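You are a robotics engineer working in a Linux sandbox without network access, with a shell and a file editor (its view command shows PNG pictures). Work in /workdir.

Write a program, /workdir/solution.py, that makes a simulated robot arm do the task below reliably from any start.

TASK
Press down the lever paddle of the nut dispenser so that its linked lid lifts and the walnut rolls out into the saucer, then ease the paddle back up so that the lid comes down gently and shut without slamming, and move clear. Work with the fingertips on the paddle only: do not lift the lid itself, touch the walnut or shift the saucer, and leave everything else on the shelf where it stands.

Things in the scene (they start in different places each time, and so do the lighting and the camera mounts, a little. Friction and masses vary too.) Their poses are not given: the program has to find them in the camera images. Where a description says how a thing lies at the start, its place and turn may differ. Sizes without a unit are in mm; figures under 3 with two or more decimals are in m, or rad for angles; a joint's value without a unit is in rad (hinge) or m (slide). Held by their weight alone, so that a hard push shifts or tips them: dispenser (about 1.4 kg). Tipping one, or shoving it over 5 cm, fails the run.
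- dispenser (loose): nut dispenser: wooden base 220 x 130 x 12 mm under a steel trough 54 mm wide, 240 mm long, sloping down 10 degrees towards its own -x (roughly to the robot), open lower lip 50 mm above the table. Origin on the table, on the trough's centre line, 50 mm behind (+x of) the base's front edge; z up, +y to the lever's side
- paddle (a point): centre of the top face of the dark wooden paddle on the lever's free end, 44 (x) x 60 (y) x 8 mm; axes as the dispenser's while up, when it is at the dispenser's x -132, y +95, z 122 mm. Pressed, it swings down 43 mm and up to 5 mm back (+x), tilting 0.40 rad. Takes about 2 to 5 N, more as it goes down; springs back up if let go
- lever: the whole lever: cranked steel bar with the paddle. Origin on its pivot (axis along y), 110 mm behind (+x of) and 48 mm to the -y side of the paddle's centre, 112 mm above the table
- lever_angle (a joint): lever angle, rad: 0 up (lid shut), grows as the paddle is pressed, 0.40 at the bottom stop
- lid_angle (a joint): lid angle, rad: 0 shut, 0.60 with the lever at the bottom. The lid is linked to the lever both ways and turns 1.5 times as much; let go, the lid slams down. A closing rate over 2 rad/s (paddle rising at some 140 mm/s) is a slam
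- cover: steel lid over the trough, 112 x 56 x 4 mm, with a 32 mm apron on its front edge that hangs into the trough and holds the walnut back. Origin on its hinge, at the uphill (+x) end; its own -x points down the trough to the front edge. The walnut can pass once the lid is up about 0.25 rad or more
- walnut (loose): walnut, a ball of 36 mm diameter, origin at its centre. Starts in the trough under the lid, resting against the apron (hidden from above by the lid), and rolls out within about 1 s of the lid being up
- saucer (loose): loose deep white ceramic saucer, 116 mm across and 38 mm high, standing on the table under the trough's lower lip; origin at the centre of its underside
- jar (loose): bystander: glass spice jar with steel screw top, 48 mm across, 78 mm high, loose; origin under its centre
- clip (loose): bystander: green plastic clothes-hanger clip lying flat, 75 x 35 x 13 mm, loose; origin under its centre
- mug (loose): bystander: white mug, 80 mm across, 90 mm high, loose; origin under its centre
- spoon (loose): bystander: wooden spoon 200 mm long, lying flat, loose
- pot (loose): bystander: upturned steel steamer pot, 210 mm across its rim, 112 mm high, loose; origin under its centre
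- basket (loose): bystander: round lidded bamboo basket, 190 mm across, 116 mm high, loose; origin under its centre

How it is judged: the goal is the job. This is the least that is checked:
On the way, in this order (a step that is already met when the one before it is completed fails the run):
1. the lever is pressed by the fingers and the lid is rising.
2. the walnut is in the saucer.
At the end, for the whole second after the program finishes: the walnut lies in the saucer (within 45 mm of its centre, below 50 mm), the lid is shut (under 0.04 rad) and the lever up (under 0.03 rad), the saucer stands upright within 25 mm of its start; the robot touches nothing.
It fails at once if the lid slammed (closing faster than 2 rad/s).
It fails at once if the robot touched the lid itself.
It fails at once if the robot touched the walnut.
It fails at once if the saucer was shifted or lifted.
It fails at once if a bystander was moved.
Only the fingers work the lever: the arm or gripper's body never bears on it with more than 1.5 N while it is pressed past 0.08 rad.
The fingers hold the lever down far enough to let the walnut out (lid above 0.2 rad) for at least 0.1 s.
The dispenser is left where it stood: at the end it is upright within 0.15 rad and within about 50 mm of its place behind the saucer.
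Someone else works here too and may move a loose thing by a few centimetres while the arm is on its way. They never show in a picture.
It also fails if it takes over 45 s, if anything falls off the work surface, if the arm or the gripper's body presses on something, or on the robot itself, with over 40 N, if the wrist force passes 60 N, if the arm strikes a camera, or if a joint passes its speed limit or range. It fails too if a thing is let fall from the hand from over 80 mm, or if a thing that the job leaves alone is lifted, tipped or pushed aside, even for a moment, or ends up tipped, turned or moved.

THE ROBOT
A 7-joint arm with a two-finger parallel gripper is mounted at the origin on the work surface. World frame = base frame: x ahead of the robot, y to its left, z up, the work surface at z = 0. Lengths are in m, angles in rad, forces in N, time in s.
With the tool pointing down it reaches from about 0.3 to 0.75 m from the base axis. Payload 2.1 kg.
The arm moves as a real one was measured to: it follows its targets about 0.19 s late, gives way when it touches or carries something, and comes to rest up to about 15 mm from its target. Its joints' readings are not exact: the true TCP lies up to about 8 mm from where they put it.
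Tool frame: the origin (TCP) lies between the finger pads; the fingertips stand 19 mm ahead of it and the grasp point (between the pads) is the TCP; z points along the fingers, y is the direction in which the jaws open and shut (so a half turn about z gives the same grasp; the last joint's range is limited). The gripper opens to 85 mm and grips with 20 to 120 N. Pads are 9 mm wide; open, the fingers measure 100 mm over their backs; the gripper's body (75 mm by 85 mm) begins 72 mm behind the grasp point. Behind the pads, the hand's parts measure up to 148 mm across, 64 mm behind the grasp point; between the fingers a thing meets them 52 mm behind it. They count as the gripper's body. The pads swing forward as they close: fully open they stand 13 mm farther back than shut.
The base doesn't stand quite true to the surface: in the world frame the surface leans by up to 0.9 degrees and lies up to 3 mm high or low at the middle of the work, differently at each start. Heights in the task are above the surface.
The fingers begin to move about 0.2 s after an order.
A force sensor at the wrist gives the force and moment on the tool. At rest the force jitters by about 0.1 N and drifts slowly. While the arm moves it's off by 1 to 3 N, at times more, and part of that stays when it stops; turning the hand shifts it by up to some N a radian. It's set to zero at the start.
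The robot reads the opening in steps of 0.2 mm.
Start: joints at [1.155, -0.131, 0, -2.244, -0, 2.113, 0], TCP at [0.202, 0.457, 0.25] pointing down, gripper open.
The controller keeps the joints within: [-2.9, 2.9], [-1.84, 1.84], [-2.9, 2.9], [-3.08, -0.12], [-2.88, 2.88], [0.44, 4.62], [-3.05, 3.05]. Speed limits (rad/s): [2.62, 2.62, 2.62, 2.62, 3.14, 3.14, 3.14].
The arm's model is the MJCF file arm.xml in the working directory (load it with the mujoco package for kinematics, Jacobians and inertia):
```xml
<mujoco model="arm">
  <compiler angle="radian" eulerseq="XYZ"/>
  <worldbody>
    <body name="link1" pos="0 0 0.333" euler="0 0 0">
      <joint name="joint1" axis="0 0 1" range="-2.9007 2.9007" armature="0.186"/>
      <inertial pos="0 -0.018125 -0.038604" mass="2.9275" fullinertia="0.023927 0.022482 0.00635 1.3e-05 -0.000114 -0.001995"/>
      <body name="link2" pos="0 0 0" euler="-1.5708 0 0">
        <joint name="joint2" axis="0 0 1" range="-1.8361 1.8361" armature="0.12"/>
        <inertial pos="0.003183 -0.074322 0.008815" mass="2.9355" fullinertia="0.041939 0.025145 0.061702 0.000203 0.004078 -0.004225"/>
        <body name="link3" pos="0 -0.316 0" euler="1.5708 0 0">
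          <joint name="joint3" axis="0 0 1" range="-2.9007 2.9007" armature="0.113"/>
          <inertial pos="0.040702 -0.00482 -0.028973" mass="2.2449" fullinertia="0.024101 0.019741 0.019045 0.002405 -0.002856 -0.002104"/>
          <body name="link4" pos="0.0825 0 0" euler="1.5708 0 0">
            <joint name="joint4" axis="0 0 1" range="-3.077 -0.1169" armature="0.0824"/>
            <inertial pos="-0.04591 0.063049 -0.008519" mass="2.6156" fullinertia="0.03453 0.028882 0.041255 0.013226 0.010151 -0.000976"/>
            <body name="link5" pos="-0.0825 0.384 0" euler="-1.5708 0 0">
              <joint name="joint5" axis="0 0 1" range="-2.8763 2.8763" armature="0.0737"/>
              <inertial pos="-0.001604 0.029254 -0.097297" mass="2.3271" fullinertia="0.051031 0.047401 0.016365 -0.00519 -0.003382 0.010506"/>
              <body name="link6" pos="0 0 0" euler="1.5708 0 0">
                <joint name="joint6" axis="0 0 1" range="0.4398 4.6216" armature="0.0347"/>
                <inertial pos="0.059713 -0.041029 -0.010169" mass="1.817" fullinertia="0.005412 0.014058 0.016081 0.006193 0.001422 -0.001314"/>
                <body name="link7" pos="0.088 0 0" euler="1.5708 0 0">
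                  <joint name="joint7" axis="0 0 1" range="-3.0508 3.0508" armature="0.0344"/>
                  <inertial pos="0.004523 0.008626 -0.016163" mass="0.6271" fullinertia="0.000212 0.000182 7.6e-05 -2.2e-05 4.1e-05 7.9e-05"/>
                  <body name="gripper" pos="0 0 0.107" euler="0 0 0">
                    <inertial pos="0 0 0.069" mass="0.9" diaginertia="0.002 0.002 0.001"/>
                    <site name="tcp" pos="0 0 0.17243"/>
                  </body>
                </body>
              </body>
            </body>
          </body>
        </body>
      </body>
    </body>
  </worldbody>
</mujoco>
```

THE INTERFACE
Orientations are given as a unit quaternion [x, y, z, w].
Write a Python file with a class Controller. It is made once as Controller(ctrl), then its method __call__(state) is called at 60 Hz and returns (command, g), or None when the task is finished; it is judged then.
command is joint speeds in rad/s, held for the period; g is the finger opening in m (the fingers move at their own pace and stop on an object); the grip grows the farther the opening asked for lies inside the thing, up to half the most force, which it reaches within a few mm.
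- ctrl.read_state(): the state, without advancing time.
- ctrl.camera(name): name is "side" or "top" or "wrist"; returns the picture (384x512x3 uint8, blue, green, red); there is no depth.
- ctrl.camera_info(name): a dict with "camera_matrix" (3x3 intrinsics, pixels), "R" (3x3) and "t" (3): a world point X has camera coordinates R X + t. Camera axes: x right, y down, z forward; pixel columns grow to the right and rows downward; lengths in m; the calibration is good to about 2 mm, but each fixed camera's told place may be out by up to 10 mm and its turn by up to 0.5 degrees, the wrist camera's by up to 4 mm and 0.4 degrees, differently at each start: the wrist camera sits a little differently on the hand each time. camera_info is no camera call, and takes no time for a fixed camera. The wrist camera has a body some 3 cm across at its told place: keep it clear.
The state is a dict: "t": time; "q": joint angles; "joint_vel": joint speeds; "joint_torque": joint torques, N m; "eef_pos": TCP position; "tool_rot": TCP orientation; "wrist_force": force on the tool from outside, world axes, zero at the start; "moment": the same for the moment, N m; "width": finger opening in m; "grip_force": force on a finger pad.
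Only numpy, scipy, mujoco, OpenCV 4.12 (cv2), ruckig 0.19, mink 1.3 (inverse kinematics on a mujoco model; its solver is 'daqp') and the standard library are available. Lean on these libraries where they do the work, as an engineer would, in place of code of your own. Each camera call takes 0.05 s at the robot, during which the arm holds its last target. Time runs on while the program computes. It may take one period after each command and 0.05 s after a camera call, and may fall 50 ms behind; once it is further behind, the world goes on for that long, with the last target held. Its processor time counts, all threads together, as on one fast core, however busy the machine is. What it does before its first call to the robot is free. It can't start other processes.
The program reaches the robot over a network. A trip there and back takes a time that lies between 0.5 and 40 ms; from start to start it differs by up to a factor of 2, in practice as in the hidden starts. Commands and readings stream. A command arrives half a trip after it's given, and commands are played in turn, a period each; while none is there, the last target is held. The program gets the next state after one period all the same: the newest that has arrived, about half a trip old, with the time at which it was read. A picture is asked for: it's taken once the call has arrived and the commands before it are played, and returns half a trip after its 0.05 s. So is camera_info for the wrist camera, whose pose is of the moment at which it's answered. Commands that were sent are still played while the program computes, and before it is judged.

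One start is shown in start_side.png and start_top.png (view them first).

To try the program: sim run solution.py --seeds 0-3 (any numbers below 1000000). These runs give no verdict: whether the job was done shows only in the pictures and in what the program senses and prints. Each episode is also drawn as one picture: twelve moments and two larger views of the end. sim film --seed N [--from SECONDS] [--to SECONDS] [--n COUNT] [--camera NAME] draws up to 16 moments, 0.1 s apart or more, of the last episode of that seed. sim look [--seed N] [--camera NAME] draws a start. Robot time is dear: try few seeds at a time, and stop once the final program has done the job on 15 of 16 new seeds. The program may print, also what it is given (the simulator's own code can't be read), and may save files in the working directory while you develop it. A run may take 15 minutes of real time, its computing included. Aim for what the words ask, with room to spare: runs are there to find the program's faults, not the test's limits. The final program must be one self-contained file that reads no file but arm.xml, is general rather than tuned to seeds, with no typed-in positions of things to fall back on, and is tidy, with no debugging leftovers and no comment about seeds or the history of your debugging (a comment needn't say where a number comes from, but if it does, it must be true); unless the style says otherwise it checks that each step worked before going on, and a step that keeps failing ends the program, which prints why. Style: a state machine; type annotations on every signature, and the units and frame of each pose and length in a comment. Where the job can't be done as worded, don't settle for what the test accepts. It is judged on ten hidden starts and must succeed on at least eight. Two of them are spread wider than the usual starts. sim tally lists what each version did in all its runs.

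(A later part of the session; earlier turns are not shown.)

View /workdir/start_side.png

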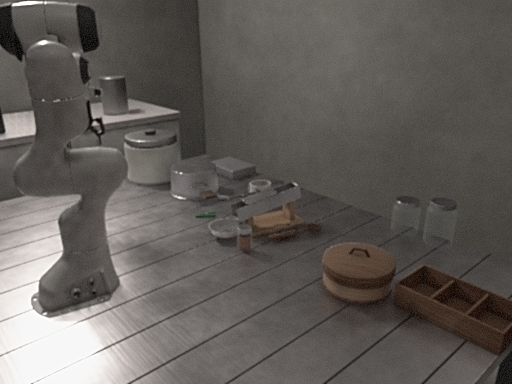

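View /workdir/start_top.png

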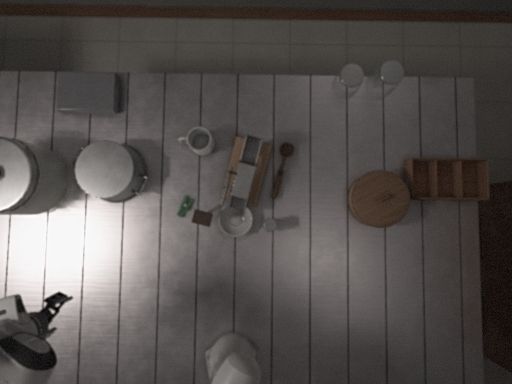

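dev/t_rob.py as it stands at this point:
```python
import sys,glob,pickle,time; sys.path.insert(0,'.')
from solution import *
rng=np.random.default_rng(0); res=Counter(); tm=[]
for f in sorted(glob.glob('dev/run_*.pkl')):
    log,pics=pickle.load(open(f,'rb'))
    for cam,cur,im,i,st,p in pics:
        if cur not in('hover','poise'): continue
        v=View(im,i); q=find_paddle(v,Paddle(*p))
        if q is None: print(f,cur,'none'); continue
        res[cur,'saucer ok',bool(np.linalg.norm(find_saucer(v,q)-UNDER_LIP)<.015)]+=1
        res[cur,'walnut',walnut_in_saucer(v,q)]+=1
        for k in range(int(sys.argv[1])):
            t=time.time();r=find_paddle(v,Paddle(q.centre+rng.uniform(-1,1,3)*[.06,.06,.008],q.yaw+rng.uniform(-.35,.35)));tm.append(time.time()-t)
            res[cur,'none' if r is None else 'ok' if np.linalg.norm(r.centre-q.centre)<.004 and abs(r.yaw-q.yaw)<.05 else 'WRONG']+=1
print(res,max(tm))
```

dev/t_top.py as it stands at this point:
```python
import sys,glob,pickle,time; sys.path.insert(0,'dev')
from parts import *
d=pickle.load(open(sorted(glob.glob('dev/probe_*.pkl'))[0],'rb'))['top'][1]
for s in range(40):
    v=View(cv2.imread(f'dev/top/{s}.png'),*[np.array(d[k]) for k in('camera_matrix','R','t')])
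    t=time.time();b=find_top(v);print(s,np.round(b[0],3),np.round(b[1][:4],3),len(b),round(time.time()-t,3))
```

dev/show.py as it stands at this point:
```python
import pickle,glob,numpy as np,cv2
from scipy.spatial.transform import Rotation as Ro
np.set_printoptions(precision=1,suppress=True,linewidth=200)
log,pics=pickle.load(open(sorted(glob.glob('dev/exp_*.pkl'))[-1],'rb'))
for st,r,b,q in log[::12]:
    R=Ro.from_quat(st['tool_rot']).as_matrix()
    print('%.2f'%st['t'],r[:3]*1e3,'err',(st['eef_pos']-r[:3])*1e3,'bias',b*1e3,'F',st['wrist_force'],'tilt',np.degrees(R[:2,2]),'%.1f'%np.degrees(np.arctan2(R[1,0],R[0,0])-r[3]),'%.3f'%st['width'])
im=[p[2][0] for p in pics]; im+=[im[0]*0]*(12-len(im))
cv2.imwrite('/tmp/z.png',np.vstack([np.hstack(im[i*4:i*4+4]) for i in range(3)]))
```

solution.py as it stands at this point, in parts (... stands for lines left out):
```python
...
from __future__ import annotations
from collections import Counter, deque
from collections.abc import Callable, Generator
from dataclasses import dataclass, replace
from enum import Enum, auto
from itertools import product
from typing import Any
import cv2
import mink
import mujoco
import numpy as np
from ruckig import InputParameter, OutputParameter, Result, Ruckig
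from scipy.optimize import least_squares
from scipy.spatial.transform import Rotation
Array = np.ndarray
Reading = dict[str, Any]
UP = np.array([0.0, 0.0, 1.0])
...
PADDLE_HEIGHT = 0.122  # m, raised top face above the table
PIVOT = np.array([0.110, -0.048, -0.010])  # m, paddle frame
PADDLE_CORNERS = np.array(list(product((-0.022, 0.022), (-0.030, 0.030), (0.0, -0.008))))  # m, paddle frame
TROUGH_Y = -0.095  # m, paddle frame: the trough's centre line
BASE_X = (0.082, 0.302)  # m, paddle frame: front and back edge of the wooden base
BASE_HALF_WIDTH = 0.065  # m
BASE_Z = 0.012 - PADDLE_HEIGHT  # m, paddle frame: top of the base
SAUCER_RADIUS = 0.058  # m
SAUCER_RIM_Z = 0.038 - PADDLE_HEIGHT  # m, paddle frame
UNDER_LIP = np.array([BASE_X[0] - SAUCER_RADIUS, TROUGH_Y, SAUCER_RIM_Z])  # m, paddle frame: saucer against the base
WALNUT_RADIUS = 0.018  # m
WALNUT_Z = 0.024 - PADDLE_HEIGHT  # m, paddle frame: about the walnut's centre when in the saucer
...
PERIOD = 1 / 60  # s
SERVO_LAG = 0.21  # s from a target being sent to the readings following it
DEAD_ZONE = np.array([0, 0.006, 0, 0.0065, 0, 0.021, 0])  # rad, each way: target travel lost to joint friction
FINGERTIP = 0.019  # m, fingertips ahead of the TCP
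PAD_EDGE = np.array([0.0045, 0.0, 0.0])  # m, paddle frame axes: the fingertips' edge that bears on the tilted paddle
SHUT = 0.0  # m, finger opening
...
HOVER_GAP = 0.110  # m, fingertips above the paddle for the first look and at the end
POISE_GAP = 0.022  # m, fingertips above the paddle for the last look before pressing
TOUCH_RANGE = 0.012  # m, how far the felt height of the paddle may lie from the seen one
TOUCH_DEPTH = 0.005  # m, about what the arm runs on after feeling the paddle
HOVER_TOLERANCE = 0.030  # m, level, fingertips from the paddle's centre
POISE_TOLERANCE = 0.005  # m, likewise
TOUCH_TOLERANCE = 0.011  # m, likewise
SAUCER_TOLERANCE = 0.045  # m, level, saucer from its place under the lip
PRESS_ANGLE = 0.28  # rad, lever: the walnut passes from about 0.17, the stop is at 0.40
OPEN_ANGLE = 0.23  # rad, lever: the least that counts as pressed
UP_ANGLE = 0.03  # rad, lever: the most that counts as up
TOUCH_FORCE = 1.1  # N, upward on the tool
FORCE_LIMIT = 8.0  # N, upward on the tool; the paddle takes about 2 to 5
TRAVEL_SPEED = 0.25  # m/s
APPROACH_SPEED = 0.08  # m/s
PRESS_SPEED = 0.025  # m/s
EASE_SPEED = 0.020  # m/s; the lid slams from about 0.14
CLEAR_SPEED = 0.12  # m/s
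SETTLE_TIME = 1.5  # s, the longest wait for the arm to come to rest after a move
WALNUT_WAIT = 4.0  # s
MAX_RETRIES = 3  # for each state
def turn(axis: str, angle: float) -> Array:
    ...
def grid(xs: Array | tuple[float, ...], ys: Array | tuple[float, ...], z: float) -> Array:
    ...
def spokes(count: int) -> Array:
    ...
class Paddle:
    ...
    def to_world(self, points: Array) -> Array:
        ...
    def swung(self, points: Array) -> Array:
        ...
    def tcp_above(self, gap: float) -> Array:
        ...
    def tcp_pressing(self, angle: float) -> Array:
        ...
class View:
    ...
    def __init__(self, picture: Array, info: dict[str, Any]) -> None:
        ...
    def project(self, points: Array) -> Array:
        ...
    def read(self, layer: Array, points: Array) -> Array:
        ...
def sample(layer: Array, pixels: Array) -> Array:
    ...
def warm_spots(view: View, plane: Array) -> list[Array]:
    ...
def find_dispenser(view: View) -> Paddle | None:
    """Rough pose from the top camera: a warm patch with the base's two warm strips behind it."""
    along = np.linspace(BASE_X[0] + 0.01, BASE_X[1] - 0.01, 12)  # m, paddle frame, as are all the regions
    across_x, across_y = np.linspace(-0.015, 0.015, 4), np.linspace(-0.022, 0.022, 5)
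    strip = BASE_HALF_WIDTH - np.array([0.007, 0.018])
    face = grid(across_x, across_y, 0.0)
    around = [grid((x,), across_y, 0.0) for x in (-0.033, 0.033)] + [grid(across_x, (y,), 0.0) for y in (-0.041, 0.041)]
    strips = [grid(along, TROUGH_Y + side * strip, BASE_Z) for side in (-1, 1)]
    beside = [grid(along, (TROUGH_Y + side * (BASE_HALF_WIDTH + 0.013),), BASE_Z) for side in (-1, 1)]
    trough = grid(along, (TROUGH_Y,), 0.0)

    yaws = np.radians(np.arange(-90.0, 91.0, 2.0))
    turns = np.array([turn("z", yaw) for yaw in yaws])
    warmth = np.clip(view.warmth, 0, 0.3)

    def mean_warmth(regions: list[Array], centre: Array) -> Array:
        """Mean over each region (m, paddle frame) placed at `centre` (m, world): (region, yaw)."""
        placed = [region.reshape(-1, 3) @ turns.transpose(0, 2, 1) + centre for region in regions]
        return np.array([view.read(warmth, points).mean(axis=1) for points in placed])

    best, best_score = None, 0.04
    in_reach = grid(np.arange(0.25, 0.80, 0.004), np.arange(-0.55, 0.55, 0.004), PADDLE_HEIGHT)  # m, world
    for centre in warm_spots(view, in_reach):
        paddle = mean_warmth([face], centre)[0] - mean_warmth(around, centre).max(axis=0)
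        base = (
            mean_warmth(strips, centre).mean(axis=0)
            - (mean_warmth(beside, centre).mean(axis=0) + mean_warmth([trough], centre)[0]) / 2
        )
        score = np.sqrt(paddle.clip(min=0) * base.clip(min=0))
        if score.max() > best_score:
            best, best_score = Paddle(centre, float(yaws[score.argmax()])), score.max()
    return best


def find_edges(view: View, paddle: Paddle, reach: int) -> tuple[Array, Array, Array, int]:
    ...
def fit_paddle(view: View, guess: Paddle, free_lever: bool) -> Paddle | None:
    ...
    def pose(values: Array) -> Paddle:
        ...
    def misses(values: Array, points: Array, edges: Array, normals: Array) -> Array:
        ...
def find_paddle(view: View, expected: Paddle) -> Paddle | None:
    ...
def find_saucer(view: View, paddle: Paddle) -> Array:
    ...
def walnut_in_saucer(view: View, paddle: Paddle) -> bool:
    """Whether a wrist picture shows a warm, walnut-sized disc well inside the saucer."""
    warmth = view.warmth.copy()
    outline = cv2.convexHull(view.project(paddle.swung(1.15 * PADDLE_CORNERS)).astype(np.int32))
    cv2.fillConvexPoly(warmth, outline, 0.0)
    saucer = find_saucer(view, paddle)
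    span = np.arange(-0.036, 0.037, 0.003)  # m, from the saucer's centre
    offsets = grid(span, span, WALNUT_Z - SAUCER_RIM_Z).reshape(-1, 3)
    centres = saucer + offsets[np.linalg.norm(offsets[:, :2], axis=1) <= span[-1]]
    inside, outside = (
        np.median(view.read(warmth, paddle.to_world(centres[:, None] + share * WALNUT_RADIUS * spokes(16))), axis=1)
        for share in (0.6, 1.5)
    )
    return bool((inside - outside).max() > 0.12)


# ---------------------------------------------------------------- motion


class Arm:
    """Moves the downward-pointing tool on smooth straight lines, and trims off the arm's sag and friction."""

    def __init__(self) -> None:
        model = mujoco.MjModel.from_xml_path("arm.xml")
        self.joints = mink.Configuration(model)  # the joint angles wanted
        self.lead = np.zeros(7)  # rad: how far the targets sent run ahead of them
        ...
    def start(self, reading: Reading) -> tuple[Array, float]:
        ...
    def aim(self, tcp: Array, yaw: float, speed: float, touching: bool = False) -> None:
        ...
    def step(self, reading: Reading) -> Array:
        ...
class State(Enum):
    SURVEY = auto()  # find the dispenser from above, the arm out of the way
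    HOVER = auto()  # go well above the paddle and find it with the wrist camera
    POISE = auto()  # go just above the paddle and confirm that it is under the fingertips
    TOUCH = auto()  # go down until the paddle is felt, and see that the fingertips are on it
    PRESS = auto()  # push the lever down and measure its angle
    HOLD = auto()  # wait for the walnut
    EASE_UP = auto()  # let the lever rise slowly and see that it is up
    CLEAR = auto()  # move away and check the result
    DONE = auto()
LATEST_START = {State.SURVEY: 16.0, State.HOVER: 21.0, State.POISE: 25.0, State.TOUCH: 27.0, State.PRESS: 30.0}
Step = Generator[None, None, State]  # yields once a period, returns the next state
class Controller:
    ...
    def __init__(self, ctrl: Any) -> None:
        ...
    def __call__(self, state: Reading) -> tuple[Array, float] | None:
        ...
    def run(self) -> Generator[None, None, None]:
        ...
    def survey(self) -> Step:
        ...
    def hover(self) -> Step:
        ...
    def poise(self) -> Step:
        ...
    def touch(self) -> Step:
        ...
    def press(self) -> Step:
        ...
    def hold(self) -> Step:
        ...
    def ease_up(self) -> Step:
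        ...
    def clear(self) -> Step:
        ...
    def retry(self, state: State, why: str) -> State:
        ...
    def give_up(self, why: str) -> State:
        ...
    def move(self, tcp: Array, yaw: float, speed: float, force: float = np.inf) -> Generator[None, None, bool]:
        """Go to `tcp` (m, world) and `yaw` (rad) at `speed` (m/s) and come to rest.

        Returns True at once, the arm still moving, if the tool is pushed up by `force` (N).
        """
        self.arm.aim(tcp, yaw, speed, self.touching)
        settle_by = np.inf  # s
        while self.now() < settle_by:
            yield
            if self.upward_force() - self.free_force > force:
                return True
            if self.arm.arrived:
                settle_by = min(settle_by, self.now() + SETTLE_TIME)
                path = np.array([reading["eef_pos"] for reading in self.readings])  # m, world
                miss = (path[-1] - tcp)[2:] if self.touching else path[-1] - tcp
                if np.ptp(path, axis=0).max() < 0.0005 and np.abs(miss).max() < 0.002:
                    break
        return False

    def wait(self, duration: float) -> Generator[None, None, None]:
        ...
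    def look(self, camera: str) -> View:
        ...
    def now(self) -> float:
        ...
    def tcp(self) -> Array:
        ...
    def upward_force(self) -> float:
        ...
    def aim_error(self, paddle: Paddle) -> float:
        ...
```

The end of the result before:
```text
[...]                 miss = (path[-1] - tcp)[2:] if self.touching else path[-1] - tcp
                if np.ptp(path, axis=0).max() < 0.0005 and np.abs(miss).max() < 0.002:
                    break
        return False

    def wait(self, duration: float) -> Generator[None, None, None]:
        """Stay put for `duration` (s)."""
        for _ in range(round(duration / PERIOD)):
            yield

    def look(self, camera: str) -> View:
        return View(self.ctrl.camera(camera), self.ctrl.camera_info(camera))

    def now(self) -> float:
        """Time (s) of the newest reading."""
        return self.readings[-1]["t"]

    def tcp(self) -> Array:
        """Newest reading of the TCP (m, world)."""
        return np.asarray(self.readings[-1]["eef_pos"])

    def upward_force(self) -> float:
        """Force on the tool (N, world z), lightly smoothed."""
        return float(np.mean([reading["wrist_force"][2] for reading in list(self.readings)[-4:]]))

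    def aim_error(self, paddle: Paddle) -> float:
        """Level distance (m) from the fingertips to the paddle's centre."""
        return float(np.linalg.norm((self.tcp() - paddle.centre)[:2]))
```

```bash
cd /workdir; sed -i 's/np.abs(miss).max() < 0.002:/np.abs(miss).max() < 0.003:/; s/Moves the downward-pointing tool on smooth straight lines, and/Moves the downward-pointing tool smoothly from point to point, and/; s/    around = \[grid((x,), across_y, 0.0) for x in (-0.033, 0.033)\] + \[grid(across_x, (y,), 0.0) for y in (-0.041, 0.041)\]/    around = [grid((x,), across_y, 0.0) for x in (-0.033, 0.033)]\n    around += [grid(across_x, (y,), 0.0) for y in (-0.041, 0.041)]/' solution.py
for s in $(seq 40 139); do p=$(sim look --seed $s --camera top | awk '{print $2}'); mv $p dev/top/$s.png; done
cat > dev/t_m.py <<'E'
import sys,glob,pickle
src=open('solution.py').read().replace("        if score.max() > best_score:","        SC.append((score.max(),*centre[:2]))\n        if score.max() > best_score:")
SC=[]; exec(src)
d=pickle.load(open(sorted(glob.glob('dev/probe_*.pkl'))[0],'rb'))['top'][1]; R=[];tiles=[]
for s in range(140):
    SC.clear(); im=cv2.imread(f'dev/top/{s}.png'); v=View(im,d); p=find_dispenser(v); sc=sorted(SC,reverse=True)
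    R.append((sc[0][0]/max(sc[1][0],1e-3),s,sc[0][0],sc[1][0],*p.centre[:2],p.yaw))
    for c in v.project(p.to_world(np.array([[0,0,0],[.3,-.095,BASE_Z]]))): cv2.circle(im,tuple(np.round(c).astype(int)),2,(0,255,255),-1)
    tiles.append(im[95:265,145:335])
R=np.array(sorted(R)); np.set_printoptions(precision=3,suppress=True); print(R[:8]); print(R.min(0),R.max(0))
t=[tiles[int(s)] for s in R[:24,1]]; cv2.imwrite('/tmp/z.png',np.vstack([np.hstack(t[i*8:i*8+8]) for i in range(3)]))
E
python dev/t_m.py; python dev/t_rob.py 8
```

View /tmp/z.png

```text
[[  1.462  83.      0.12    0.082   0.482  -0.038  -0.209]
 [  1.55   42.      0.116   0.075   0.558   0.046  -0.279]
 [  1.554 115.      0.112   0.072   0.422  -0.014   0.384]
 [  1.569 120.      0.169   0.108   0.526  -0.086  -0.244]
 [  1.593  46.      0.159   0.1     0.47   -0.106  -0.035]
 [  1.62   34.      0.121   0.075   0.486   0.07   -0.349]
 [  1.632  68.      0.117   0.072   0.454   0.098  -0.209]
 [  1.649  48.      0.172   0.104   0.446   0.058  -0.279]]
[ 1.462  0.     0.093  0.035  0.398 -0.154 -0.663] [  3.905 139.      0.203   0.108   0.594   0.222   0.663]
Counter({('hover', 'ok'): 136, ('poise', 'ok'): 135, ('hover', 'saucer ok', True): 17, ('hover', 'walnut', False): 17, ('poise', 'saucer ok', True): 17, ('poise', 'walnut', False): 17, ('poise', 'none'): 1}) 0.04894876480102539
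```

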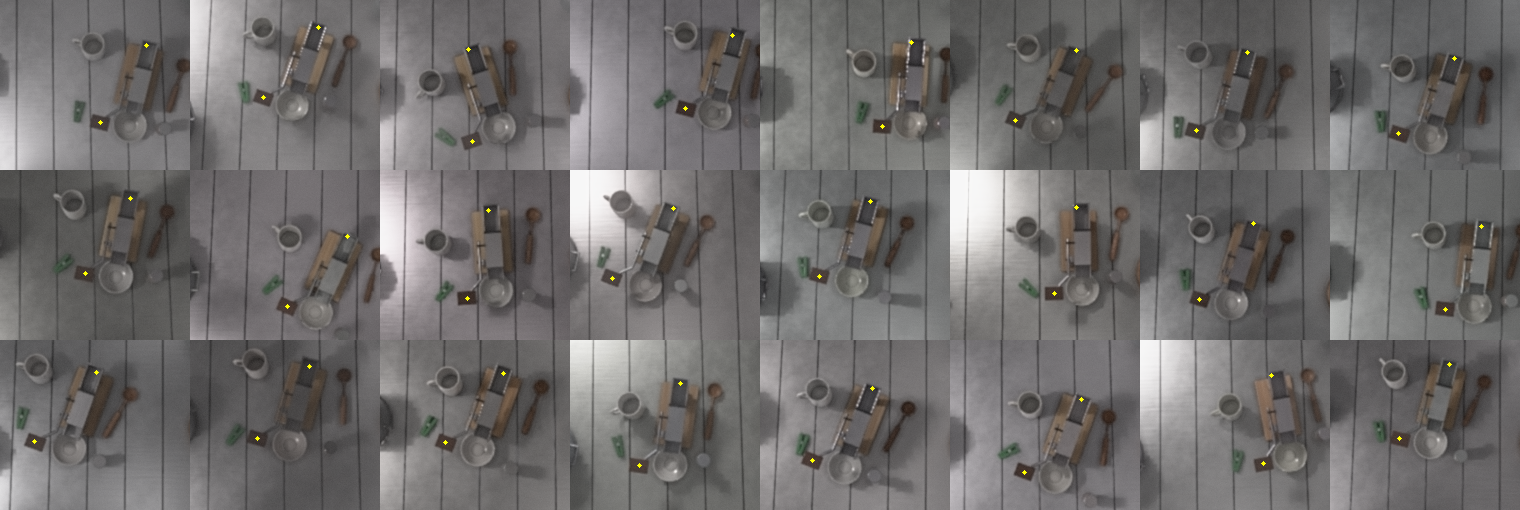

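```bash
cd /workdir; sed -i 's/mean_warmth(strips, centre).mean(axis=0)/mean_warmth(strips, centre).min(axis=0)/' solution.py; python dev/t_m.py
```

```text
[[ 2.129 83.     0.117  0.055  0.482 -0.038 -0.209]
 [ 2.449 84.     0.109  0.045  0.458  0.07   0.593]
 [ 2.495 12.     0.134  0.054  0.57   0.154 -0.384]
 [ 2.571  8.     0.18   0.07   0.482  0.122  0.489]
 [ 2.598 66.     0.155  0.06   0.574  0.058 -0.384]
 [ 2.682 15.     0.079  0.03   0.522  0.142 -0.314]
 [ 2.701 36.     0.169  0.062  0.506  0.026 -0.419]
 [ 2.705  6.     0.108  0.04   0.49   0.154 -0.279]]
[ 2.129  0.     0.079  0.016  0.398 -0.154 -0.698] [  7.612 139.      0.193   0.07    0.594   0.222   0.663]
```

```bash
cd /workdir; md5sum solution.py; sim run solution.py --seeds 1000-1007
```

```text
cf27279697d2e730d10e8c1fd94be73c  solution.py
seed 1000: ran (15.87 s)
  peaks (forces smoothed over 0.04 s; joint_speed as a share of its limit): {'wrist_N': 2.66, 'joint_speed': 0.22}
  printed:
    Done: walnut in the saucer, lever up, hand clear.
seed 1001: ran (15.88 s)
  peaks (forces smoothed over 0.04 s; joint_speed as a share of its limit): {'wrist_N': 2.61, 'joint_speed': 0.27}
  printed:
    Done: walnut in the saucer, lever up, hand clear.
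seed 1002: ran (16.42 s)
  peaks (forces smoothed over 0.04 s; joint_speed as a share of its limit): {'wrist_N': 3.01, 'joint_speed': 0.26}
  printed:
    Done: walnut in the saucer, lever up, hand clear.
seed 1003: ran (16.12 s)
  peaks (forces smoothed over 0.04 s; joint_speed as a share of its limit): {'wrist_N': 2.97, 'joint_speed': 0.28}
  printed:
    Done: walnut in the saucer, lever up, hand clear.
seed 1004: ran (16.45 s)
  peaks (forces smoothed over 0.04 s; joint_speed as a share of its limit): {'wrist_N': 2.58, 'joint_speed': 0.27}
  printed:
    Done: walnut in the saucer, lever up, hand clear.
seed 1005: ran (16.01 s)
  peaks (forces smoothed over 0.04 s; joint_speed as a share of its limit): {'wrist_N': 2.69, 'joint_speed': 0.26}
  printed:
    Done: walnut in the saucer, lever up, hand clear.
seed 1006: ran (15.8 s)
  peaks (forces smoothed over 0.04 s; joint_speed as a share of its limit): {'wrist_N': 2.82, 'joint_speed': 0.2}
  printed:
    Done: walnut in the saucer, lever up, hand clear.
seed 1007: ran (15.57 s)
  peaks (forces smoothed over 0.04 s; joint_speed as a share of its limit): {'wrist_N': 3.83, 'joint_speed': 0.21}
  printed:
    Done: walnut in the saucer, lever up, hand clear.
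seed 1000 drawn, picture: /workdir/pics/film_25_1000.png
seed 1001 drawn, picture: /workdir/pics/film_25_1001.png
seed 1002 drawn, picture: /workdir/pics/film_25_1002.png
seed 1003 drawn, picture: /workdir/pics/film_25_1003.png
seed 1004 drawn, picture: /workdir/pics/film_25_1004.png
seed 1005 drawn, picture: /workdir/pics/film_25_1005.png
seed 1006 drawn, picture: /workdir/pics/film_25_1006.png
seed 1007 drawn, picture: /workdir/pics/film_25_1007.png
8 run
```

```bash
cd /workdir; sim run solution.py --seeds 1008-1015 | grep -v drawn
python - <<'E'
import cv2,glob,numpy as np,subprocess
T=[]
for s in range(1000,1016):
    f=cv2.imread(sorted(glob.glob(f'pics/film_*_{s}.png'))[-1]); end=f[675:]
    p=subprocess.run(f'sim look --seed {s} --camera top',shell=True,capture_output=True,text=True).stdout.split()[1]
    st=cv2.resize(cv2.imread(p),(600,450))
    T.append(np.hstack([st[110:310,90:490],end[110:310,690:1090],end[130:330,90:390]]))
cv2.imwrite('/tmp/z.png',np.vstack([np.hstack(T[i:i+2]) for i in range(0,16,2)]))
E
```

View /tmp/z.png

```text
seed 1008: ran (15.62 s)
  peaks (forces smoothed over 0.04 s; joint_speed as a share of its limit): {'wrist_N': 3.13, 'joint_speed': 0.26}
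  printed:
    Done: walnut in the saucer, lever up, hand clear.
seed 1009: ran (15.45 s)
  peaks (forces smoothed over 0.04 s; joint_speed as a share of its limit): {'wrist_N': 3.38, 'joint_speed': 0.26}
  printed:
    Done: walnut in the saucer, lever up, hand clear.
seed 1010: ran (16.09 s)
  peaks (forces smoothed over 0.04 s; joint_speed as a share of its limit): {'wrist_N': 2.67, 'joint_speed': 0.27}
  printed:
    Done: walnut in the saucer, lever up, hand clear.
seed 1011: ran (15.34 s)
  peaks (forces smoothed over 0.04 s; joint_speed as a share of its limit): {'wrist_N': 3.42, 'joint_speed': 0.29}
  printed:
    Done: walnut in the saucer, lever up, hand clear.
seed 1012: ran (15.14 s)
  peaks (forces smoothed over 0.04 s; joint_speed as a share of its limit): {'wrist_N': 2.57, 'joint_speed': 0.27}
  printed:
    Done: walnut in the saucer, lever up, hand clear.
seed 1013: ran (15.89 s)
  peaks (forces smoothed over 0.04 s; joint_speed as a share of its limit): {'wrist_N': 2.82, 'joint_speed': 0.26}
  printed:
    Done: walnut in the saucer, lever up, hand clear.
seed 1014: ran (15.76 s)
  peaks (forces smoothed over 0.04 s; joint_speed as a share of its limit): {'wrist_N': 3.28, 'joint_speed': 0.26}
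  printed:
    Done: walnut in the saucer, lever up, hand clear.
seed 1015: ran (15.79 s)
  peaks (forces smoothed over 0.04 s; joint_speed as a share of its limit): {'wrist_N': 3.23, 'joint_speed': 0.27}
  printed:
    Done: walnut in the saucer, lever up, hand clear.
8 run
```

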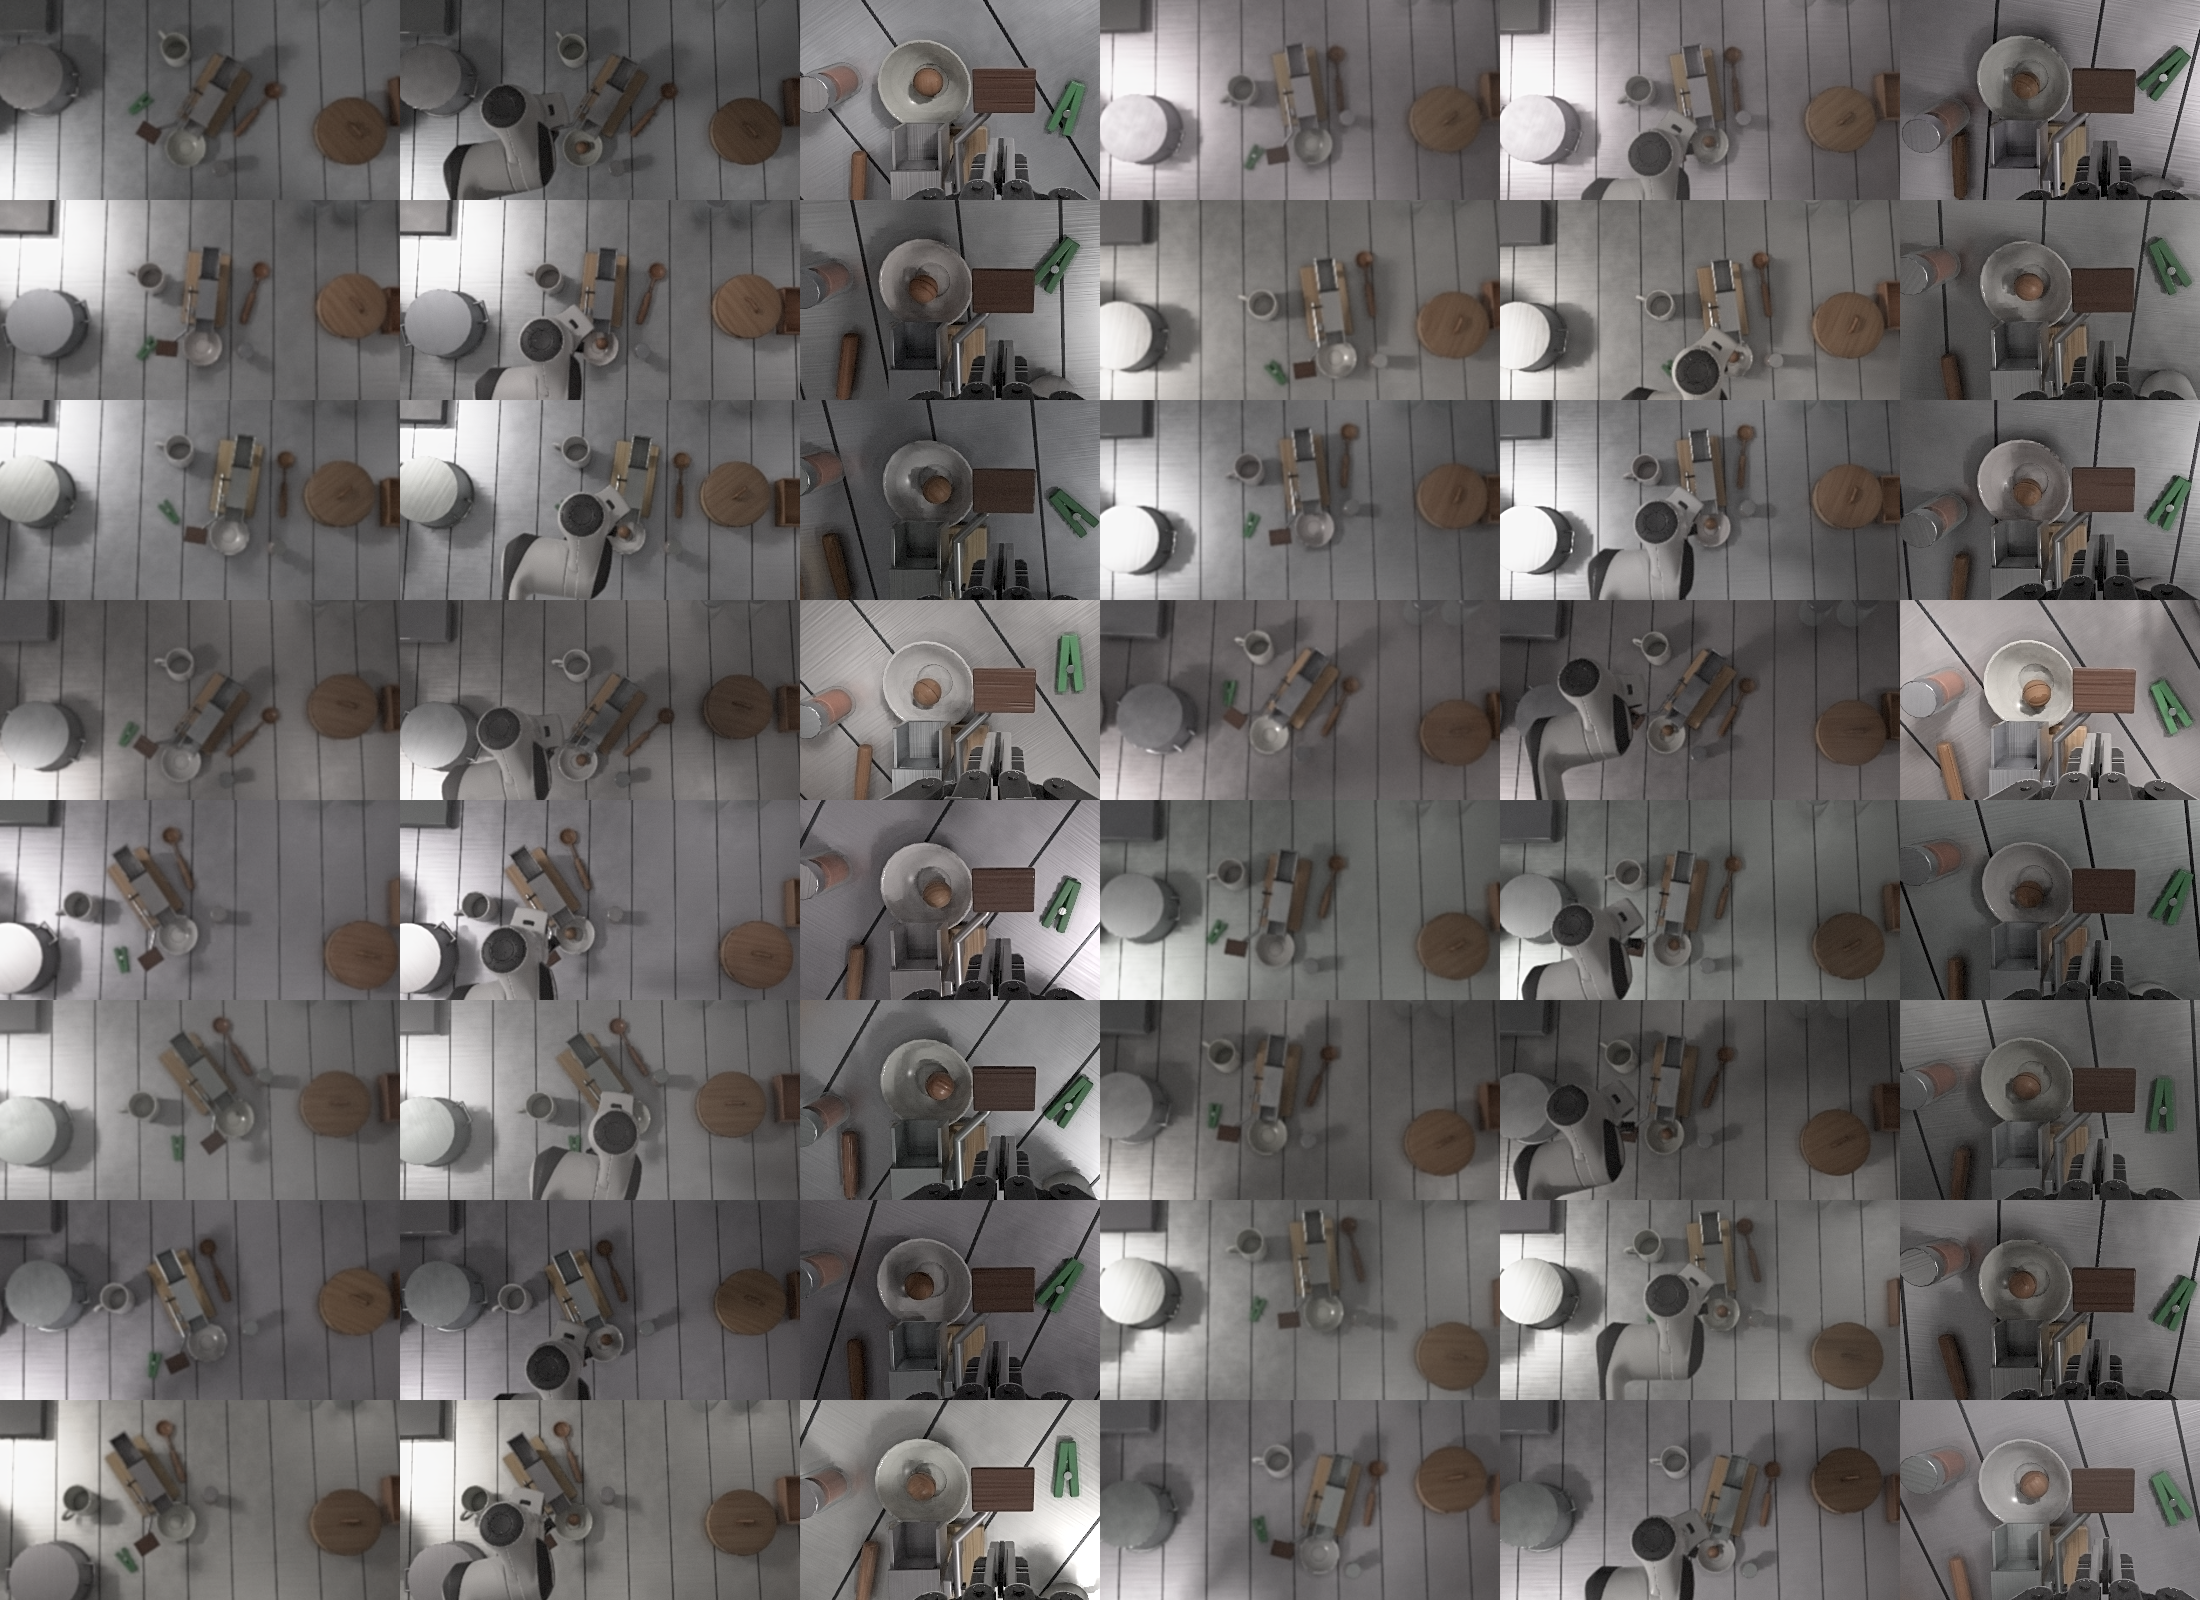

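```bash
cd /workdir; md5sum solution.py; sim tally; python - <<'E'
import pickle,glob,numpy as np
np.set_printoptions(precision=1,suppress=True,linewidth=200,floatmode='fixed',sign=' ')
log,pics=pickle.load(open(glob.glob('dev/run_*96660802.pkl')[0],'rb'))
c=np.array([.5849,.1942,.1236+.019]); a=-.52; R=np.array([[np.cos(a),-np.sin(a),0],[np.sin(a),np.cos(a),0],[0,0,1]])
for cur,st,pl,tr in log[::7]:
    if 6<st['t']<10: print(cur,'%.2f'%st['t'],(st['eef_pos']-c)@R*1e3,st['wrist_force']@R)
E
rm -rf __pycache__
```

```text
cf27279697d2e730d10e8c1fd94be73c  solution.py
version 1, dev/probe.py: 2 runs, on seeds 0-1; peak wrist force 0 N, highest fall 0 mm, largest shift of a thing to be left alone 0 mm
version 2, dev/exp1.py: 1 runs, on seeds 0; peak wrist force 4 N, highest fall 26 mm, largest shift of a thing to be left alone 0 mm
version 3, dev/logged.py: 4 runs, on seeds 1-4; peak wrist force 4 N, highest fall 36 mm, largest shift of a thing to be left alone 0 mm
version 4, dev/logged.py: 4 runs, on seeds 15,19,21,37; peak wrist force 4 N, highest fall 30 mm, largest shift of a thing to be left alone 0 mm
version 5, dev/fa.py: 1 runs, on seeds 8; peak wrist force 4 N, highest fall 39 mm, largest shift of a thing to be left alone 0 mm
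version 6, dev/fb.py: 1 runs, on seeds 19; peak wrist force 3 N, highest fall 36 mm, largest shift of a thing to be left alone 0 mm
version 7, dev/fc.py: 1 runs, on seeds 6; peak wrist force 4 N, highest fall 39 mm, largest shift of a thing to be left alone 0 mm
version 8, dev/logged.py: 3 runs, on seeds 6,19,21; peak wrist force 3 N, highest fall 33 mm, largest shift of a thing to be left alone 0 mm
version 9, solution.py as it stands: 16 runs, on seeds 1000-1015; peak wrist force 4 N, highest fall 39 mm, largest shift of a thing to be left alone 0 mm
touch 6.03 [-8.9  0.0  7.1] [-0.1 -0.3 -0.3]
touch 6.15 [-12.1   0.5   3.9] [ 1.8 -1.1  1.0]
touch 6.27 [-13.1   1.1   2.1] [ 1.8 -1.0  1.2]
touch 6.38 [-13.8   1.2   0.4] [ 2.5 -1.4  1.7]
touch 6.50 [-15.8   1.7  -1.6] [ 2.5 -0.3  1.6]
touch 6.62 [-19.1   2.4  -3.2] [ 2.2 -0.6  1.6]
touch 6.73 [-22.8   3.0  -3.8] [ 1.9  0.1  1.3]
touch 6.85 [-26.3   3.4  -3.6] [ 1.8 -0.2  1.4]
touch 6.97 [-29.2   3.6  -3.1] [ 2.2 -0.2  1.3]
touch 7.08 [-30.7   3.6  -2.6] [ 0.1 -0.2  1.6]
touch 7.20 [-33.0   3.2  -3.7] [-0.2 -0.0 -0.3]
touch 7.32 [-34.6   2.3  -5.1] [ 0.2 -0.2 -0.6]
touch 7.43 [-34.9   1.9  -5.6] [ 0.4 -0.5 -0.1]
touch 7.55 [-34.9   1.9  -5.6] [ 0.5 -0.3 -0.0]
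touch 7.67 [-34.9   2.0  -5.4] [ 0.5 -0.4 -0.2]
touch 7.78 [-34.8   2.1  -5.0] [ 0.1 -0.5 -0.4]
touch 7.90 [-34.6   2.2  -4.4] [ 0.4 -0.5 -0.4]
touch 8.02 [-34.5   2.4  -3.8] [ 0.4 -0.4  0.0]
touch 8.13 [-34.5   2.5  -3.4] [ 0.5 -0.5 -0.1]
ease_up 8.32 [-34.4   2.6  -3.1] [ 0.2 -0.6 -0.1]
ease_up 8.43 [-34.4   2.6  -3.0] [ 0.3 -0.3 -0.3]
ease_up 8.55 [-34.3   2.6  -2.8] [ 0.4 -0.3 -0.2]
ease_up 8.67 [-34.2   2.8  -1.9] [ 0.2 -0.1 -0.3]
ease_up 8.78 [-33.8   3.3  -0.1] [ 0.6 -0.2 -0.4]
ease_up 8.90 [-33.3   3.9   2.3] [ 0.2 -0.4 -0.1]
ease_up 9.02 [-32.8   4.5   4.9] [ 0.3 -0.9 -0.0]
ease_up 9.13 [-32.4   5.0   7.4] [ 0.0 -0.3 -0.2]
ease_up 9.25 [-32.5   4.9   9.7] [-0.3 -0.6 -0.3]
ease_up 9.37 [-32.7   4.6  12.0] [ 0.4 -0.0 -0.3]
ease_up 9.48 [-33.0   4.2  14.4] [ 0.5  0.0 -0.3]
ease_up 9.60 [-33.3   3.9  16.8] [ 0.1  0.1 -0.7]
ease_up 9.72 [-33.6   3.5  19.1] [ 0.3  0.1 -0.1]
ease_up 9.83 [-33.8   3.3  20.9] [ 0.4 -0.2  0.3]
ease_up 9.95 [-33.8   3.2  21.8] [ 0.6 -0.4 -0.2]
```

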